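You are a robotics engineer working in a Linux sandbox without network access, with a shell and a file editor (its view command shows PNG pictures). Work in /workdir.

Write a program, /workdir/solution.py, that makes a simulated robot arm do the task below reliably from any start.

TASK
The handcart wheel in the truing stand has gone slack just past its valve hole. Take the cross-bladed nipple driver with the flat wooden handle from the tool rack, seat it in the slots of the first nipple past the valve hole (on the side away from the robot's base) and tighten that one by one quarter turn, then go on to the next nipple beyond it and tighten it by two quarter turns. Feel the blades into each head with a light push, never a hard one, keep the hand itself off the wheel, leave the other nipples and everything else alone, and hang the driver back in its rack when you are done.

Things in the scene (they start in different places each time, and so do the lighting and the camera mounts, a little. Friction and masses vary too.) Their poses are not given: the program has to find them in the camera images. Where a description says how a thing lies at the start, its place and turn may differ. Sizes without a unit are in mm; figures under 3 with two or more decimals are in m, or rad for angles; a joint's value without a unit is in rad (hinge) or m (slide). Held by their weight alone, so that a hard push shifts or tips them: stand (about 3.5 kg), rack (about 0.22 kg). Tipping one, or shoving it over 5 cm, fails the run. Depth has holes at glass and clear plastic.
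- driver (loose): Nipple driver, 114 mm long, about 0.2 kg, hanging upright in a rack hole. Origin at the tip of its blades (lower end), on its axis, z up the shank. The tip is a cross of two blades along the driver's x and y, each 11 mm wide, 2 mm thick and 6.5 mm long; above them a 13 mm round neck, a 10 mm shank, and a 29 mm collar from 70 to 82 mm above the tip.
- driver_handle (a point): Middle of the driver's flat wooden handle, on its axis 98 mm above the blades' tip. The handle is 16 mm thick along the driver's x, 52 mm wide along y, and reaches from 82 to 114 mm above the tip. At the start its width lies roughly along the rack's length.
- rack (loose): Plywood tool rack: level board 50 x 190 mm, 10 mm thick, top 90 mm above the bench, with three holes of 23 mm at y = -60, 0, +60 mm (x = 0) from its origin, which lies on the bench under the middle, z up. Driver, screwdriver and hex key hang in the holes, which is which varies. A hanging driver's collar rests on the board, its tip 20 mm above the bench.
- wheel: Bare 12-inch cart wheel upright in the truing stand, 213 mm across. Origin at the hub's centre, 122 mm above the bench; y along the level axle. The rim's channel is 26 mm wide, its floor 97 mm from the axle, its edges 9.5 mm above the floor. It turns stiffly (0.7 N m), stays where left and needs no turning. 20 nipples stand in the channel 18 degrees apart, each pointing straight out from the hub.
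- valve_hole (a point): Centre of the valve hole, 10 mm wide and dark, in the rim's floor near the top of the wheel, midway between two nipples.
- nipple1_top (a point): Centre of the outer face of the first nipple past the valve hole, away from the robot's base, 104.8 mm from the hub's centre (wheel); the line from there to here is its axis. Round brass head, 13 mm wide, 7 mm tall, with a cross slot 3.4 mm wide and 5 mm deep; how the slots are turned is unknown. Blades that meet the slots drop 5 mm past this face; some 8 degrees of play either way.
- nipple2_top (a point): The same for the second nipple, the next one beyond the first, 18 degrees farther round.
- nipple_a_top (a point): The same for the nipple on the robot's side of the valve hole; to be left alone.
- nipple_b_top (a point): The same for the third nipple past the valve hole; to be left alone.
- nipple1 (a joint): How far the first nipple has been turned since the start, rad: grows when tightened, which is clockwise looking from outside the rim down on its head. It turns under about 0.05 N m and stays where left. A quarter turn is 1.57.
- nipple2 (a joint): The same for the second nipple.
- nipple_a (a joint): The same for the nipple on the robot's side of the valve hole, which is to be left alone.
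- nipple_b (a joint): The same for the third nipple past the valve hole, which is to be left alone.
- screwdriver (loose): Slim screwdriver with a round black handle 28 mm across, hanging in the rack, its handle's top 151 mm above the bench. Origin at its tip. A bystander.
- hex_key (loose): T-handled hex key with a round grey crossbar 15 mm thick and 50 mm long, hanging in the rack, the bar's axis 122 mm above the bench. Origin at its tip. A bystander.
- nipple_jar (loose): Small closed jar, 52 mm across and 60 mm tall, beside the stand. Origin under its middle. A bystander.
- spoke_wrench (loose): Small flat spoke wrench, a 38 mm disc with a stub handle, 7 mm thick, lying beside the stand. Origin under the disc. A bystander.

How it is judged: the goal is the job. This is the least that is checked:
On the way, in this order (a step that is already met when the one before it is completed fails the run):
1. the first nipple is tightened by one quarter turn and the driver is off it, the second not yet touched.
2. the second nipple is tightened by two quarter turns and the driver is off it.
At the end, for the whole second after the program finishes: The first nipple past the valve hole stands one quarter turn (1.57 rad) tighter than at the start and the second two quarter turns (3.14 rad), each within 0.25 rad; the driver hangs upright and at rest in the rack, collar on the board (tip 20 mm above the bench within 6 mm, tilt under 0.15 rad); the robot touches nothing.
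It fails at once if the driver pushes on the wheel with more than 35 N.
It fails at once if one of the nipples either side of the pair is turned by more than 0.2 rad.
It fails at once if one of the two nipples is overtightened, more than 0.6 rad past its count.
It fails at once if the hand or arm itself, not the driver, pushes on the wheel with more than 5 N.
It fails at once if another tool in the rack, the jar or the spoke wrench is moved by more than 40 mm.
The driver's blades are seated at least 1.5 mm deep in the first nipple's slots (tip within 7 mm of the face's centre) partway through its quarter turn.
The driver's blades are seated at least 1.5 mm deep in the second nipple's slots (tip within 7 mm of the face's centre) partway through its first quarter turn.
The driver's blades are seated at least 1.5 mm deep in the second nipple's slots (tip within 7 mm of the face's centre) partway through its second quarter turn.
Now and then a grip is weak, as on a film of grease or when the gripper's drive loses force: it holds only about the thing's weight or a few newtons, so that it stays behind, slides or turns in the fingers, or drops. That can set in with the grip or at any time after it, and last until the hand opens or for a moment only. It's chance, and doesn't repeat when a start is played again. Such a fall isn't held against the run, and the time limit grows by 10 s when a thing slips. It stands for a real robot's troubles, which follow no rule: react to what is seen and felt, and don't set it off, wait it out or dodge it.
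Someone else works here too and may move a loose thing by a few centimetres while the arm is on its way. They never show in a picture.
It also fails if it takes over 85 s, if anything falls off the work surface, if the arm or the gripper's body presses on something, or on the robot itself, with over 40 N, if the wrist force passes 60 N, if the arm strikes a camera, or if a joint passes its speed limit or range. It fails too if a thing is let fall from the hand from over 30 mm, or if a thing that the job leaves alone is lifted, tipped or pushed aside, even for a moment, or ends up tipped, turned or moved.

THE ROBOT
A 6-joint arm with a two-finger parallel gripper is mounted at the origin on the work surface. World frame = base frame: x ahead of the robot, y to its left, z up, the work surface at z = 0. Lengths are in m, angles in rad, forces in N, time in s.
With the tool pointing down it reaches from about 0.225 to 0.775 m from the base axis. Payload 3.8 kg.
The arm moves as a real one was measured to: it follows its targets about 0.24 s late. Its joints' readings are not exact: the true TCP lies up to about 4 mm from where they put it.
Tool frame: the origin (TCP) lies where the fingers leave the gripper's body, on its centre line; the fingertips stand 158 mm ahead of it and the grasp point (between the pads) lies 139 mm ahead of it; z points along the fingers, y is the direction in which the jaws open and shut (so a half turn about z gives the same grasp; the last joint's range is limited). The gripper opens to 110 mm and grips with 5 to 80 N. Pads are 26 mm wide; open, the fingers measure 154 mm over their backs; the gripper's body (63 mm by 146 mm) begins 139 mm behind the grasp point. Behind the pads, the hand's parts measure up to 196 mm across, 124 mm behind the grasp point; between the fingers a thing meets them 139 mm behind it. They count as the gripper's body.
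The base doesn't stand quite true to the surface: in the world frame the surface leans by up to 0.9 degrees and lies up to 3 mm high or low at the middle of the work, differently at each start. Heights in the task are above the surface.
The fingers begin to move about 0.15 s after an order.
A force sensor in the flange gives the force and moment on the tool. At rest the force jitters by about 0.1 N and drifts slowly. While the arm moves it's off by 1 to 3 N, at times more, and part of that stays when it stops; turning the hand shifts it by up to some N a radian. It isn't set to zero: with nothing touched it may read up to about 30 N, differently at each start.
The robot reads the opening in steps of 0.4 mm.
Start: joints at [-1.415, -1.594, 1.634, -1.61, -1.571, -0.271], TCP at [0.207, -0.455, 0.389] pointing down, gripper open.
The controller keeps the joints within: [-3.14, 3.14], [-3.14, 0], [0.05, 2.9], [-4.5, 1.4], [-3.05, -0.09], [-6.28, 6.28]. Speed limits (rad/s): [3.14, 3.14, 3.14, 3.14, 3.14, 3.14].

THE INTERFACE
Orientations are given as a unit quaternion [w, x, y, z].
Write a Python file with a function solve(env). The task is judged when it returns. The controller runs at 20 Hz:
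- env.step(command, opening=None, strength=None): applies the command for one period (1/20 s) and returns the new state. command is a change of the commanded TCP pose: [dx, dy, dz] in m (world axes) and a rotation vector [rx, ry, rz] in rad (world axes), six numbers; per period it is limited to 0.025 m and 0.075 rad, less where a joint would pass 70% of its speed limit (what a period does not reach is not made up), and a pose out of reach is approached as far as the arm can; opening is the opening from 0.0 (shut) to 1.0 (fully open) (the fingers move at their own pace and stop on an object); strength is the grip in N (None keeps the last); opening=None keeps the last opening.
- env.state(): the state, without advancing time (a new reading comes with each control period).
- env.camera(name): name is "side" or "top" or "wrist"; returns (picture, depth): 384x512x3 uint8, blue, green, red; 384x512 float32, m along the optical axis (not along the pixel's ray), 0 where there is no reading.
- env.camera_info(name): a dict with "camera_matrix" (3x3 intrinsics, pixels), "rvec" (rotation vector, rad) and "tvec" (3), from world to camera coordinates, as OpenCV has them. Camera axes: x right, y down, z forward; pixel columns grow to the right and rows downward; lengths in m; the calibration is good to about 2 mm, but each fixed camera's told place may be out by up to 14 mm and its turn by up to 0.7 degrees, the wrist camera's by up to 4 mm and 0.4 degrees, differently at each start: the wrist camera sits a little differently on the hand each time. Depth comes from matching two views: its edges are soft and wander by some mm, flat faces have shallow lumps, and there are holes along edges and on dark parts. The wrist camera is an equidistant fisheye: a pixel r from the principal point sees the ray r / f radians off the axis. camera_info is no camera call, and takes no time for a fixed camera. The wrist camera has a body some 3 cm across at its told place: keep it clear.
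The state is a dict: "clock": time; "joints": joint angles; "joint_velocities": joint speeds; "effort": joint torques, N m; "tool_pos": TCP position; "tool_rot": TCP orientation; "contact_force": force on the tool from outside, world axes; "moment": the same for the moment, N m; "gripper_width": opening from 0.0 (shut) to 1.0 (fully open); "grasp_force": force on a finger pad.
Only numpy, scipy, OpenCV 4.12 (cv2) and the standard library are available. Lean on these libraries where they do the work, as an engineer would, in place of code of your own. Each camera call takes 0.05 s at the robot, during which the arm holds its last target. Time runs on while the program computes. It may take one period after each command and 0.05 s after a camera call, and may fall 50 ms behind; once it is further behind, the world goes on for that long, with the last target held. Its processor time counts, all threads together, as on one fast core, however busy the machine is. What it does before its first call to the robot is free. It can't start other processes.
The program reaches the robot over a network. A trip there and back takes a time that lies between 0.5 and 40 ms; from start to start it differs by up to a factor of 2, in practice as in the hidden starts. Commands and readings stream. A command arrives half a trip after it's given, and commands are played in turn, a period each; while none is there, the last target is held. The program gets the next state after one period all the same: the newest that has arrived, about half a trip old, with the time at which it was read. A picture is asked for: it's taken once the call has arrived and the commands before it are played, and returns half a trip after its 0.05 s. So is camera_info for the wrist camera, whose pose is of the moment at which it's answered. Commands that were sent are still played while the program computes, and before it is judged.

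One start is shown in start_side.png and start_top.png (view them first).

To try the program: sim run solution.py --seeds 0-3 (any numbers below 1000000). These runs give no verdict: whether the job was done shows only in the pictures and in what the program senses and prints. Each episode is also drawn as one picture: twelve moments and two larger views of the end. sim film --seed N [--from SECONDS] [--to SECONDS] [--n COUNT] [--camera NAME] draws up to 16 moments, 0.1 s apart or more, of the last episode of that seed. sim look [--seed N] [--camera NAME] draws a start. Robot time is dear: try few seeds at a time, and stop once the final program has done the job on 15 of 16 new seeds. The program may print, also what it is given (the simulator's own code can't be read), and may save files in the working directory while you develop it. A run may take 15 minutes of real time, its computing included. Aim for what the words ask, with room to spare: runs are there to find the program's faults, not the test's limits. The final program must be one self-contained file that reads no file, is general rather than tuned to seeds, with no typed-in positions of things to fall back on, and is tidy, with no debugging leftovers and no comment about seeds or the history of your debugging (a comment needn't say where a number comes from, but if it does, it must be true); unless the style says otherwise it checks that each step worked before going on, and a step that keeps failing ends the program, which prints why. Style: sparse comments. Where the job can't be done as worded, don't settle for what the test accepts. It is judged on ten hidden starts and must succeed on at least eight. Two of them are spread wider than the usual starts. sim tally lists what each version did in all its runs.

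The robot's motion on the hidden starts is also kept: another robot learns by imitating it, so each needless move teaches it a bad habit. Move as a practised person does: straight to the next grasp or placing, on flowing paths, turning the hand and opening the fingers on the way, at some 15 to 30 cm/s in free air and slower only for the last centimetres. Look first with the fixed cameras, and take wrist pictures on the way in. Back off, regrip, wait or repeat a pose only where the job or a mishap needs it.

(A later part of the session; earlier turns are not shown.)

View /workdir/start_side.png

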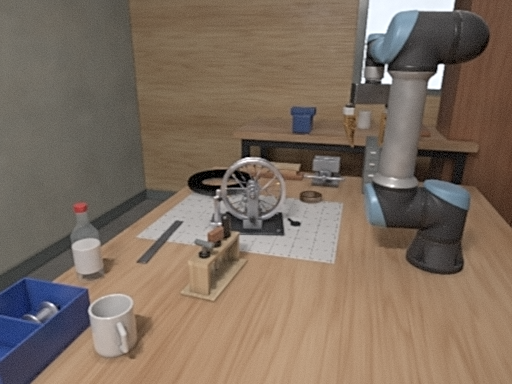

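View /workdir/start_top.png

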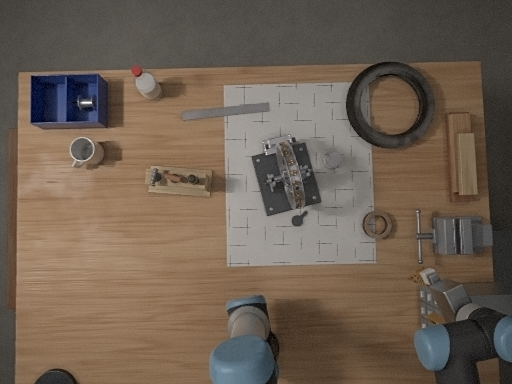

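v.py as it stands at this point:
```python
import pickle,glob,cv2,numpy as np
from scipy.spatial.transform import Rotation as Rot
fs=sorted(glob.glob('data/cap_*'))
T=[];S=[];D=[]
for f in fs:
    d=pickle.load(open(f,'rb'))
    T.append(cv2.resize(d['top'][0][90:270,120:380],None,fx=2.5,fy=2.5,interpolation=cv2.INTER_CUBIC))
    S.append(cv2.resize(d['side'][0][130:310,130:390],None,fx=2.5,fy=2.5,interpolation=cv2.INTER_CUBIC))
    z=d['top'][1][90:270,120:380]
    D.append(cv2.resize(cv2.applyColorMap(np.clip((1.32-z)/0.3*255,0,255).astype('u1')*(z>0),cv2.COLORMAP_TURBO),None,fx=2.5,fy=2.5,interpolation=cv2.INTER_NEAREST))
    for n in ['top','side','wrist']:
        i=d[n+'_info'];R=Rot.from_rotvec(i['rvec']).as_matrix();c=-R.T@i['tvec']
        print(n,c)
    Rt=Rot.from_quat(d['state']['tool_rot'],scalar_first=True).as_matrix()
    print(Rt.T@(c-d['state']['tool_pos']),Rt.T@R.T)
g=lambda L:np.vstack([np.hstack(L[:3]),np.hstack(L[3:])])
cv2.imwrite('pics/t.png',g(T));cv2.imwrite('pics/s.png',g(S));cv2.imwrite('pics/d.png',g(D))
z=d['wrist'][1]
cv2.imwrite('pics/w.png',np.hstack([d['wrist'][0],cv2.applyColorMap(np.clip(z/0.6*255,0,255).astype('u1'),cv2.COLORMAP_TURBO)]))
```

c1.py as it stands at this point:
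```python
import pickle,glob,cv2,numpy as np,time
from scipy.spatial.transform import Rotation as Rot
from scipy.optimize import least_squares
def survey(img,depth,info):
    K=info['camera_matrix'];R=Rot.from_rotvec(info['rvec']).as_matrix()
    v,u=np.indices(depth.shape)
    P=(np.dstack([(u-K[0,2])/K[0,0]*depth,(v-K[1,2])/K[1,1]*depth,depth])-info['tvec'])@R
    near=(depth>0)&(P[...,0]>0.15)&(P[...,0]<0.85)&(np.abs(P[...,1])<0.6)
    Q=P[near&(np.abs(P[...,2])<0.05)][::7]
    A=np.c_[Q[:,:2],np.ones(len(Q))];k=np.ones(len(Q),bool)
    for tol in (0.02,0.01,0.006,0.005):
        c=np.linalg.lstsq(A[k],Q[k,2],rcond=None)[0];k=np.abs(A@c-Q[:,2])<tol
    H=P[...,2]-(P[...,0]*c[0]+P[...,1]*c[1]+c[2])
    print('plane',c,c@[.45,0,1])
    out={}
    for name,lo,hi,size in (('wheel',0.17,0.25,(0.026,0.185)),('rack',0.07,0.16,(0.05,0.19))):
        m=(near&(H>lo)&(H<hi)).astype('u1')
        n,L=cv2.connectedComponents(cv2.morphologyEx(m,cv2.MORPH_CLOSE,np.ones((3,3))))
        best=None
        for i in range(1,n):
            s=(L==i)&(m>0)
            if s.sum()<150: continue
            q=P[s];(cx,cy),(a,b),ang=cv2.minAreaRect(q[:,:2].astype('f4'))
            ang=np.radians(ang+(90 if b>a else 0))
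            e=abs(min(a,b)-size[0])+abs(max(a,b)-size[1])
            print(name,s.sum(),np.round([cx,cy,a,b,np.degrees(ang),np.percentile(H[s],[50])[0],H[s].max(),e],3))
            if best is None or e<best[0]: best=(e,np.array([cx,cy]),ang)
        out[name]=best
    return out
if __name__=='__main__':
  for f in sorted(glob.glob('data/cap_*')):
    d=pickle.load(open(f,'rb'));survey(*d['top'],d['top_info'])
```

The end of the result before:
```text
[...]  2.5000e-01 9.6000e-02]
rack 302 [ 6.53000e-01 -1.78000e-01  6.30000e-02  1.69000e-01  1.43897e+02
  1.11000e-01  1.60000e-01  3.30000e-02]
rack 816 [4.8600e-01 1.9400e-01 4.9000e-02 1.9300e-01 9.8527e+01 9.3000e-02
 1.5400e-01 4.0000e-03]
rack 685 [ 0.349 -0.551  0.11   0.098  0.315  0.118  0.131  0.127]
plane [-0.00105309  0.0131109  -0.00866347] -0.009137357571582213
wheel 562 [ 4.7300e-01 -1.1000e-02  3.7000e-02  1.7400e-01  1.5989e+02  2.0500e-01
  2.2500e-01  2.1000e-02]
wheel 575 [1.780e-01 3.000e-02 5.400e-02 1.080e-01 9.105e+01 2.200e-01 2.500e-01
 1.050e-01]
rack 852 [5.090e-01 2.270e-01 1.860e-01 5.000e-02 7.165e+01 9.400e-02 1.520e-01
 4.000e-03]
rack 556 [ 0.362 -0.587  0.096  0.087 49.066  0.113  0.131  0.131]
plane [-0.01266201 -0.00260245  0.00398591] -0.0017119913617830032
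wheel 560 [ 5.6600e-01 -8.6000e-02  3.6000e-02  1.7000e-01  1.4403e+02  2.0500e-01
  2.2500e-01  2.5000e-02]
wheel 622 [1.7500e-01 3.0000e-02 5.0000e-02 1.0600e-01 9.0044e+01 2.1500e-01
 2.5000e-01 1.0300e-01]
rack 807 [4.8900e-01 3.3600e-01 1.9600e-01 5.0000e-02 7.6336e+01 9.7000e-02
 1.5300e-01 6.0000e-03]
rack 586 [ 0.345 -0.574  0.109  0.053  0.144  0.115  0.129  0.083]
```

```bash
cd /workdir; cat > ex1.py <<'E'
import numpy as np, pickle, time, sys
sys.path.insert(0,'/workdir')
from scipy.spatial.transform import Rotation as Rot
import cv2
exec(open('/workdir/c1.py').read().split("if __name__")[0])
def down(yaw): return Rot.from_euler('z',yaw)*Rot.from_euler('x',np.pi)
def solve(env):
    s=env.state();log=[];pics=[]
    C={'p':s['tool_pos'].copy(),'R':Rot.from_quat(s['tool_rot'],scalar_first=True)}
    def step(p,R,o=None):
        s=env.step(np.r_[p-C['p'],(R*C['R'].inv()).as_rotvec()],o);C['p']=p;C['R']=R
        log.append(dict(s,cp=p,cq=R.as_quat(scalar_first=True)))
    def snap(tag):
        t0=env.state();im=env.camera('wrist');t1=env.state();i=env.camera_info('wrist')
        pics.append(dict(tag=tag,im=im,info=i,s0=t0,s1=t1,s2=env.state()))
    def move(p,R,T,o=None,snaps=(),hold=10):
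        p0,R0=C['p'],C['R'];rv=(R*R0.inv()).as_rotvec();n=int(T*20)
        for k in range(1,n+1):
            u=k/n;u=u**3*(10-15*u+6*u*u);step(p0+u*(p-p0),Rot.from_rotvec(u*rv)*R0,o)
            if k in snaps: snap('mv')
        for k in range(hold): step(p,R)
    top=env.camera('top');ti=env.camera_info('top')
    o=survey(*top,ti)
    snap('start')
    w=o['wheel'][1];r=o['rack'][1];a=o['rack'][2]%np.pi-np.pi
    move(np.r_[w,0.43],down(np.pi),2.5,0.6,(35,40,45));snap('w1')
    move(np.r_[w,0.43],down(-np.pi/2),2,0.6,(15,25));snap('w2')
    move(np.r_[w,0.49],down(-np.pi/2),1,0.6);snap('w3')
    move(np.r_[r,0.42],down(a),2.,0.5,(20,25,30));snap('r1')
    move(np.r_[r,0.34],down(a),1,0.5);snap('r2')
    pickle.dump(dict(log=log,pics=pics,top=top,ti=ti,o=o),open('/workdir/data/ex1_%d.pkl'%(w[0]*1000),'wb'))
E
sim run ex1.py --seeds 0-3 | grep -v -E "^    (rack|wheel|plane)"; ls data
cat > v.py <<'E'
import pickle,glob,cv2,numpy as np
rows=[];z=[]
for f in sorted(glob.glob('data/ex1_*')):
    d=pickle.load(open(f,'rb'));P={p['tag']:p for p in d['pics']}
    rows.append(np.hstack([P[t]['im'][0] for t in ['w1','w2','r1','r2']]))
    z.append(np.hstack([cv2.resize(P[t]['im'][0][130:280,200:350],None,fx=3.4,fy=3.4,interpolation=cv2.INTER_CUBIC) for t in ['w1','w2','w3','r2']]))
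cv2.imwrite('pics/a.png',np.vstack(rows));cv2.imwrite('pics/b.png',np.vstack(z))
E
python3 v.py
```

View /workdir/pics/a.png

View /workdir/pics/b.png

```text
seed 0: ran (13.28 s)
  peaks (forces smoothed over 0.04 s; joint_speed as a share of its limit): {'wrist_N': 1.38, 'joint_speed': 0.44}
  printed:
      2.06000e-01  2.27000e-01  1.80000e-02]
     2.5000e-01 1.2100e-01]
     1.49000e-01 1.60000e-02]
      1.10000e-01  1.60000e-01  5.50000e-02]
seed 1: ran (13.31 s)
  peaks (forces smoothed over 0.04 s; joint_speed as a share of its limit): {'wrist_N': 1.54, 'joint_speed': 0.44}
  printed:
      2.06000e-01  2.24000e-01  2.00000e-02]
     2.5000e-01 9.6000e-02]
      1.11000e-01  1.60000e-01  3.30000e-02]
     1.5400e-01 4.0000e-03]
seed 2: ran (13.29 s)
  peaks (forces smoothed over 0.04 s; joint_speed as a share of its limit): {'wrist_N': 2.04, 'joint_speed': 0.44}
  printed:
      2.09000e-01  2.25000e-01  3.40000e-02]
     2.5000e-01 1.1300e-01]
     1.5100e-01 2.0000e-03]
      9.80000e-02  1.58000e-01  9.60000e-02]
      1.5900e-01  1.3000e-01]
      1.3100e-01  1.1200e-01]
seed 3: ran (13.28 s)
  peaks (forces smoothed over 0.04 s; joint_speed as a share of its limit): {'wrist_N': 1.25, 'joint_speed': 0.44}
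  printed:
      2.04000e-01  2.22000e-01  1.90000e-02]
     2.5000e-01 1.0000e-01]
     1.5100e-01 5.0000e-03]
      1.20000e-01  1.60000e-01  1.39000e-01]
seed 0 drawn, picture: /workdir/pics/film_10_0.png
seed 1 drawn, picture: /workdir/pics/film_10_1.png
seed 2 drawn, picture: /workdir/pics/film_10_2.png
seed 3 drawn, picture: /workdir/pics/film_10_3.png
4 run
cap_1799221155195155167.pkl
cap_1799221155242719878.pkl
cap_1799221155273120293.pkl
cap_1799221155375033055.pkl
cap_1799221158627714912.pkl
cap_1799221158632004139.pkl
ex1_458.pkl
ex1_478.pkl
ex1_522.pkl
ex1_598.pkl
```

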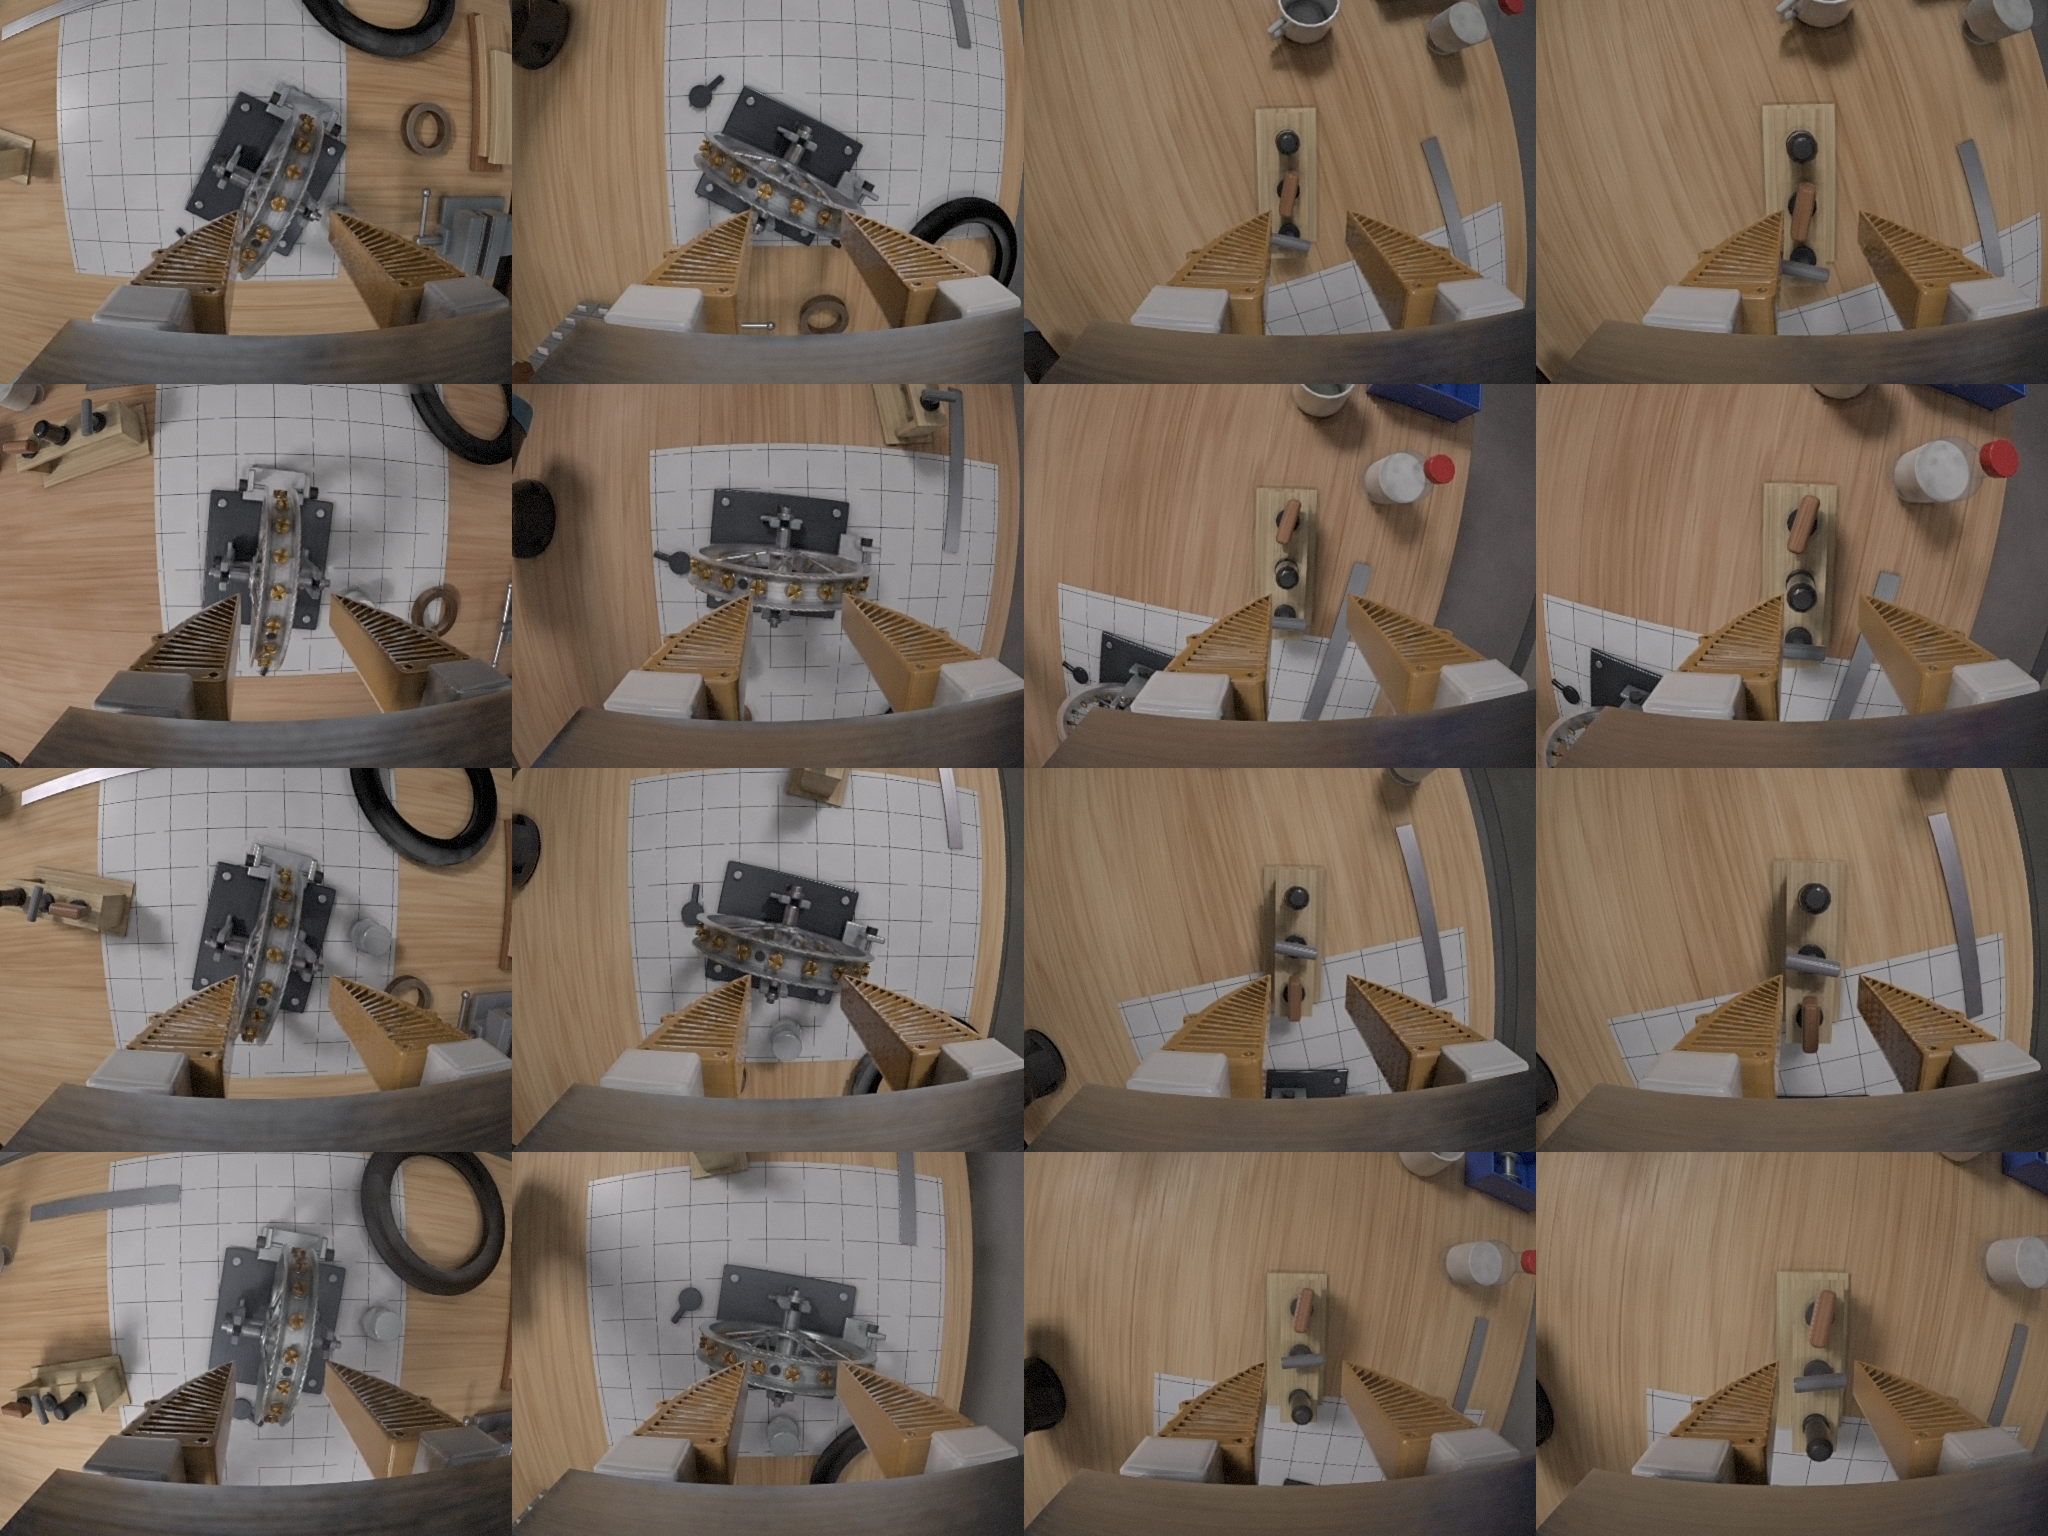

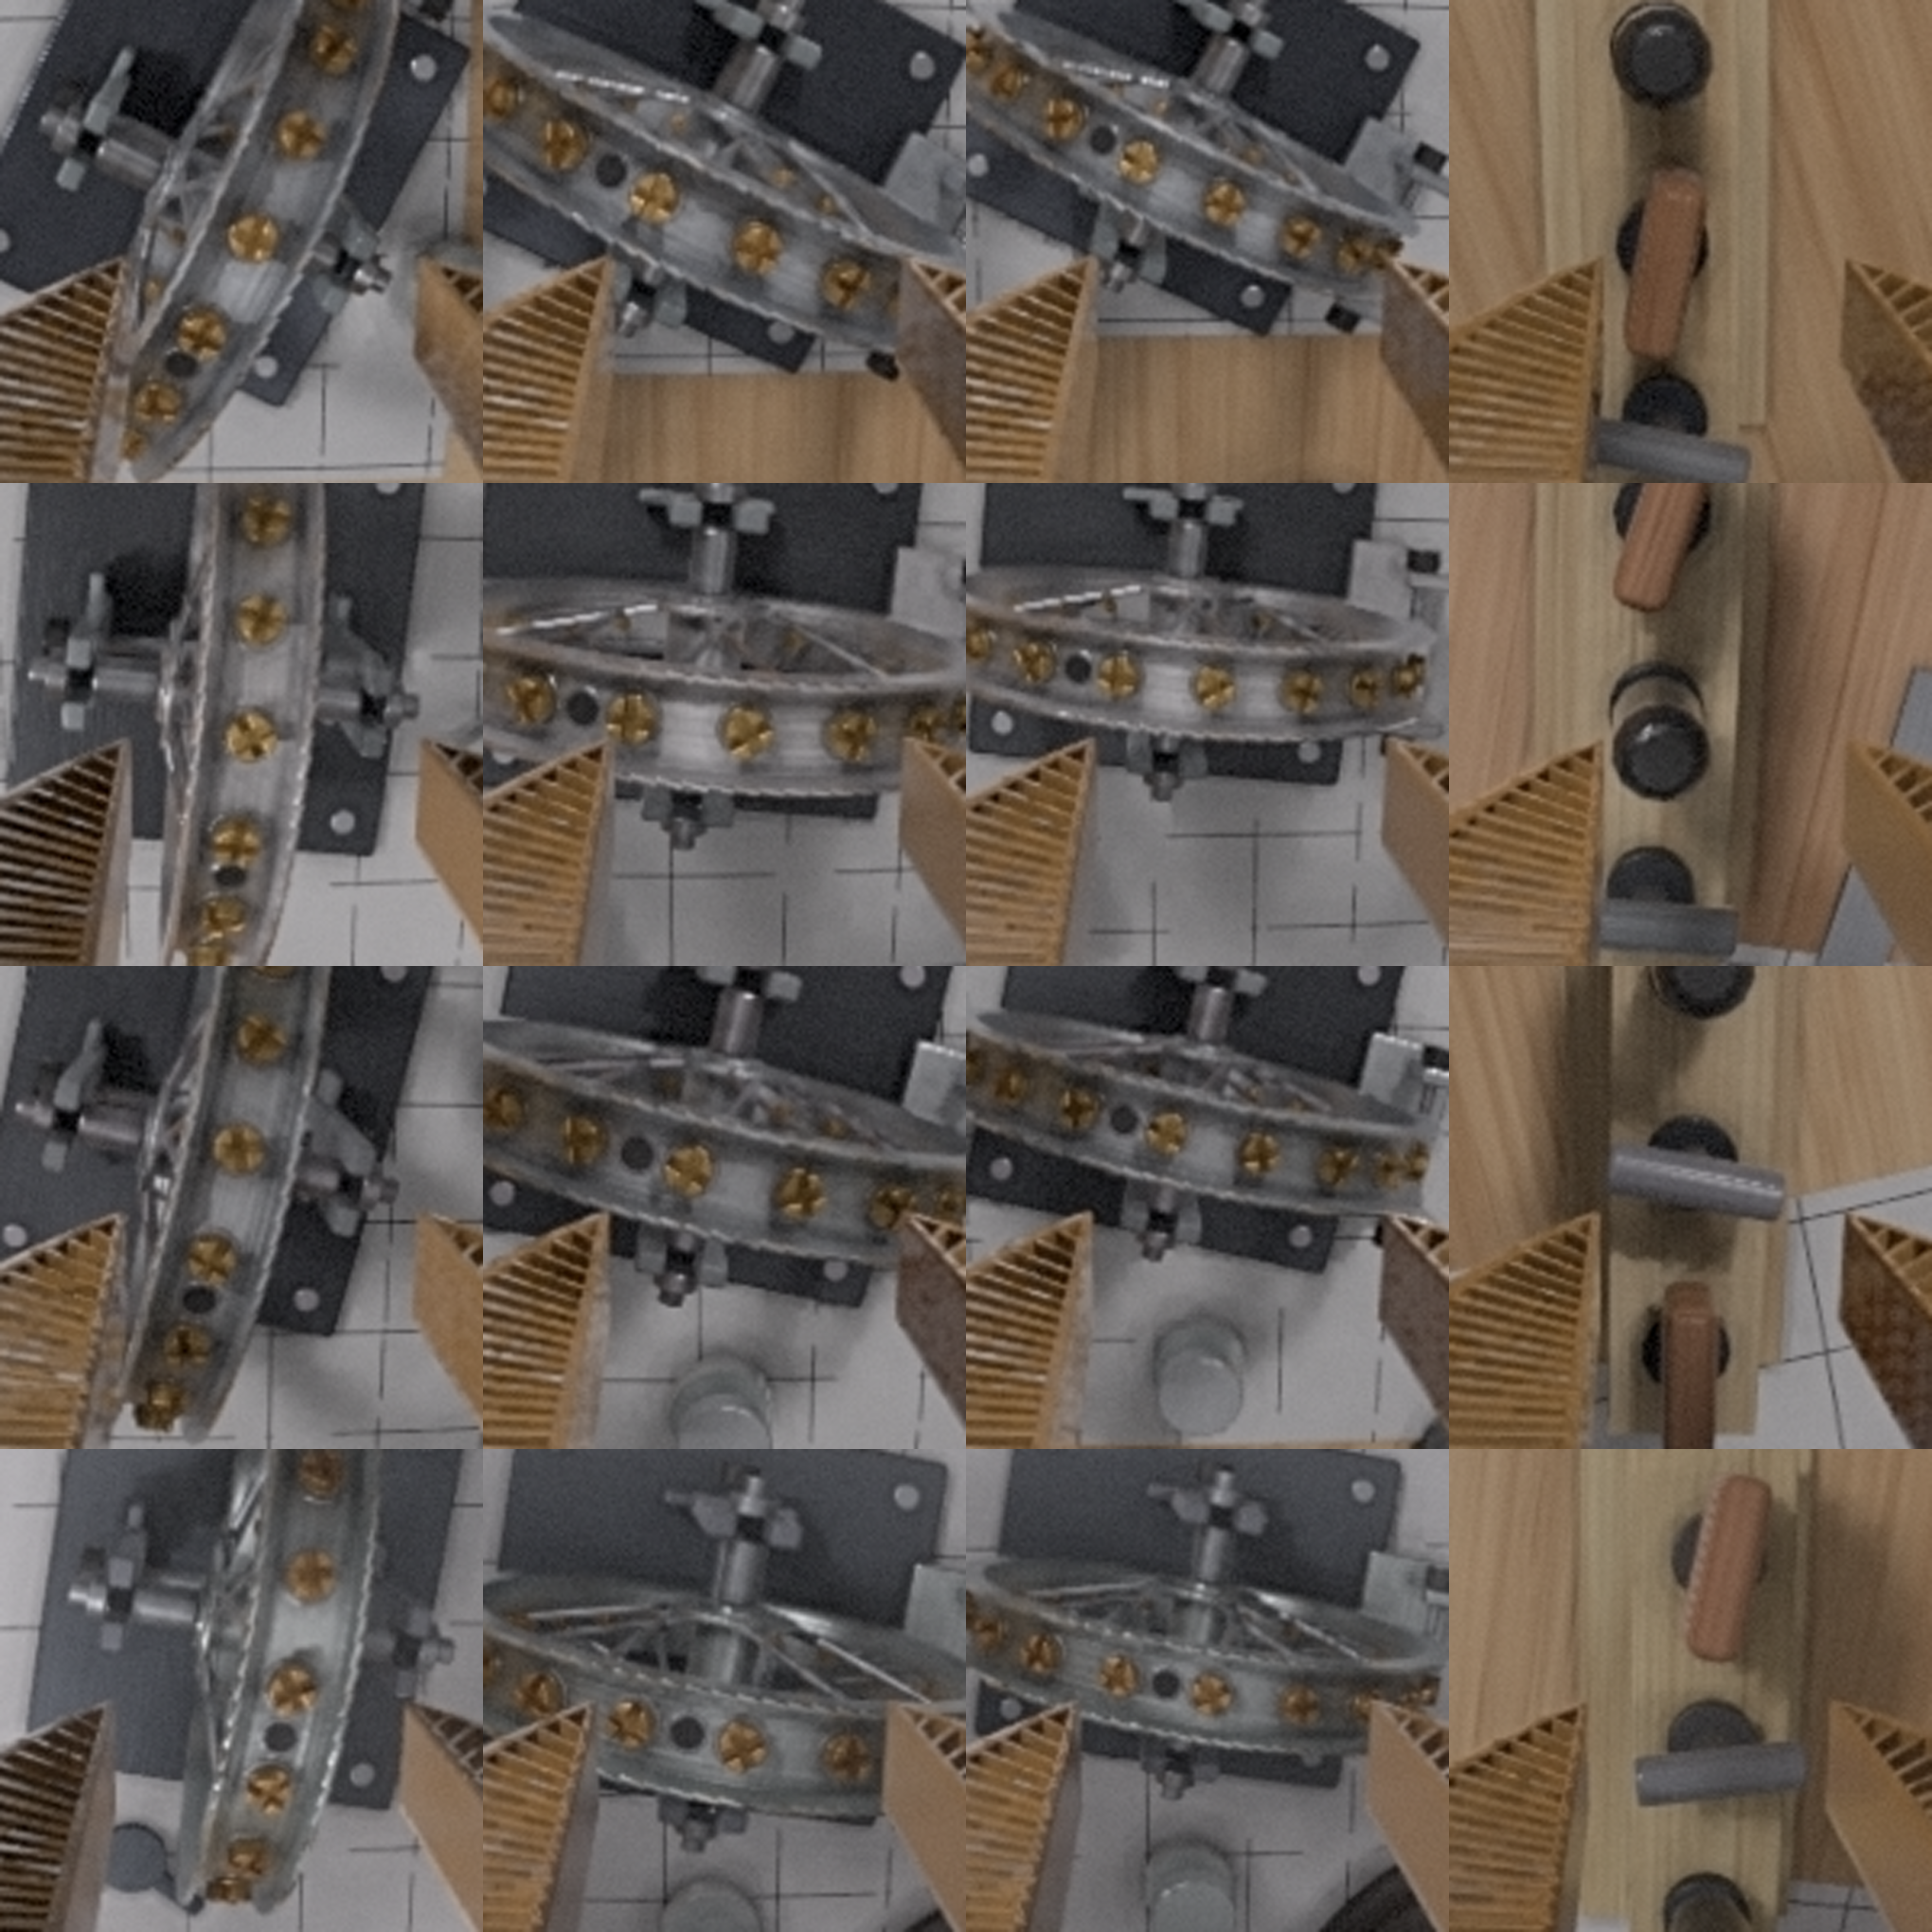

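```bash
cd /workdir; cat > plot.py <<'E'
import numpy as np,cv2
def plot(t,series,path,W=1800,H=200):
    out=[]
    for name,Y in series:
        Y=np.asarray(Y,float).reshape(len(t),-1);im=np.full((H,W,3),255,'u1')
        lo,hi=np.nanmin(Y),np.nanmax(Y);hi+=1e-9
        X=60+(t-t[0])/(t[-1]-t[0])*(W-70)
        for s in range(int(np.ceil(t[0])),int(t[-1])+1):
            x=int(60+(s-t[0])/(t[-1]-t[0])*(W-70));cv2.line(im,(x,0),(x,H),(225,225,225));cv2.putText(im,str(s),(x,H-2),0,.35,(0,0,0))
        for v in np.linspace(lo,hi,5):
            y=int(H-12-(v-lo)/(hi-lo)*(H-24));cv2.line(im,(60,y),(W,y),(225,225,225));cv2.putText(im,'%.3g'%v,(0,y+4),0,.4,(0,0,0))
        for j in range(Y.shape[1]):
            cv2.polylines(im,[np.c_[X,H-12-(np.nan_to_num(Y[:,j])-lo)/(hi-lo)*(H-24)].astype('i4')],False,[(0,0,255),(0,160,0),(255,0,0),(0,0,0),(200,0,200),(0,180,200)][j],1,cv2.LINE_AA)
        cv2.putText(im,name,(70,14),0,.5,(0,0,0));out.append(im)
    cv2.imwrite(path,np.vstack(out))
E
cat > v.py <<'E'
import pickle,glob,cv2,numpy as np
from plot import plot
from scipy.spatial.transform import Rotation as Rot
z=[]
for f in sorted(glob.glob('data/ex1_*')):
    d=pickle.load(open(f,'rb'));L=d['log']
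    for p in d['pics'][:6]:
        i=p['info'];R=Rot.from_rotvec(i['rvec']).as_matrix();c=-R.T@i['tvec']
        s=p['s2'];Rt=Rot.from_quat(s['tool_rot'],scalar_first=True).as_matrix()
        print(p['tag'],p['s0']['clock'],p['s1']['clock'],p['s2']['clock'],np.round(1000*Rt.T@(c-s['tool_pos']),2))
    z.append(np.hstack([cv2.resize(p['im'][0][100:280,180:360],None,fx=2.2,fy=2.2,interpolation=cv2.INTER_CUBIC) for p in d['pics'] if p['tag']=='mv'][:5]))
cv2.imwrite('pics/b.png',np.vstack(z))
g=lambda k:np.array([s[k] for s in L])
t=g('clock');R=Rot.from_quat(g('tool_rot'),scalar_first=True)
print(np.round(np.diff(t)[25:60],4))
F=g('contact_force');M=g('moment')
plot(t,[('perr',1000*(g('cp')-g('tool_pos'))),('perr clip',np.clip(1000*(g('cp')-g('tool_pos')),-1,1)),('F',F-F[0]),('Ft',R.inv().apply(F)-R[0].inv().apply(F[0])),('M',M-M[0]),('Mt',R.inv().apply(M)-R[0].inv().apply(M[0])),('q',g('joints')),('w',g('gripper_width'))],'pics/a.png')
E
python3 v.py
```

View /workdir/pics/a.png

View /workdir/pics/b.png

```text
start 0.0583 0.1083 0.1167 [-69.23  21.19 -63.5 ]
mv 1.8667 1.9333 1.9417 [-68.38  19.55 -63.28]
mv 2.1917 2.25 2.2583 [-69.24  21.17 -63.49]
mv 2.5083 2.575 2.575 [-69.25  21.19 -63.5 ]
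w1 3.325 3.3833 3.3917 [-69.23  21.19 -63.47]
mv 4.1417 4.2 4.2083 [-69.22  21.16 -63.5 ]
start 0.0583 0.1083 0.1167 [-69.23  21.14 -63.51]
mv 1.8667 1.9333 1.9333 [-69.24  21.15 -63.47]
mv 2.1833 2.25 2.25 [-69.23  21.18 -63.49]
mv 2.5 2.5583 2.5667 [-68.86  20.43 -63.43]
w1 3.3167 3.375 3.3833 [-69.24  21.2  -63.49]
mv 4.1333 4.2 4.2 [-69.25  21.19 -63.49]
start 0.0583 0.1167 0.1167 [-69.24  21.17 -63.49]
mv 1.8667 1.925 1.9333 [-68.2   18.95 -63.26]
mv 2.1833 2.25 2.25 [-69.24  21.19 -63.52]
mv 2.5 2.5583 2.5667 [-68.78  20.59 -63.47]
w1 3.3167 3.3833 3.3833 [-69.24  21.16 -63.46]
mv 4.1333 4.1917 4.2 [-69.41  20.63 -63.49]
start 0.0583 0.1167 0.1167 [-69.24  21.16 -63.5 ]
mv 1.8667 1.925 1.9333 [-67.87  18.73 -63.25]
mv 2.1833 2.25 2.25 [-69.23  21.18 -63.49]
mv 2.5 2.5583 2.5667 [-68.67  20.55 -63.45]
w1 3.3167 3.3833 3.3833 [-69.23  21.18 -63.51]
mv 4.1333 4.1917 4.2 [-69.21  21.15 -63.47]
[0.05   0.05   0.05   0.05   0.05   0.05   0.05   0.05   0.05   0.1166
 0.05   0.05   0.05   0.05   0.1167 0.05   0.05   0.05   0.05   0.1167
 0.05   0.05   0.05   0.05   0.05   0.05   0.05   0.05   0.05   0.05
 0.05   0.05   0.05   0.05   0.1166]
```

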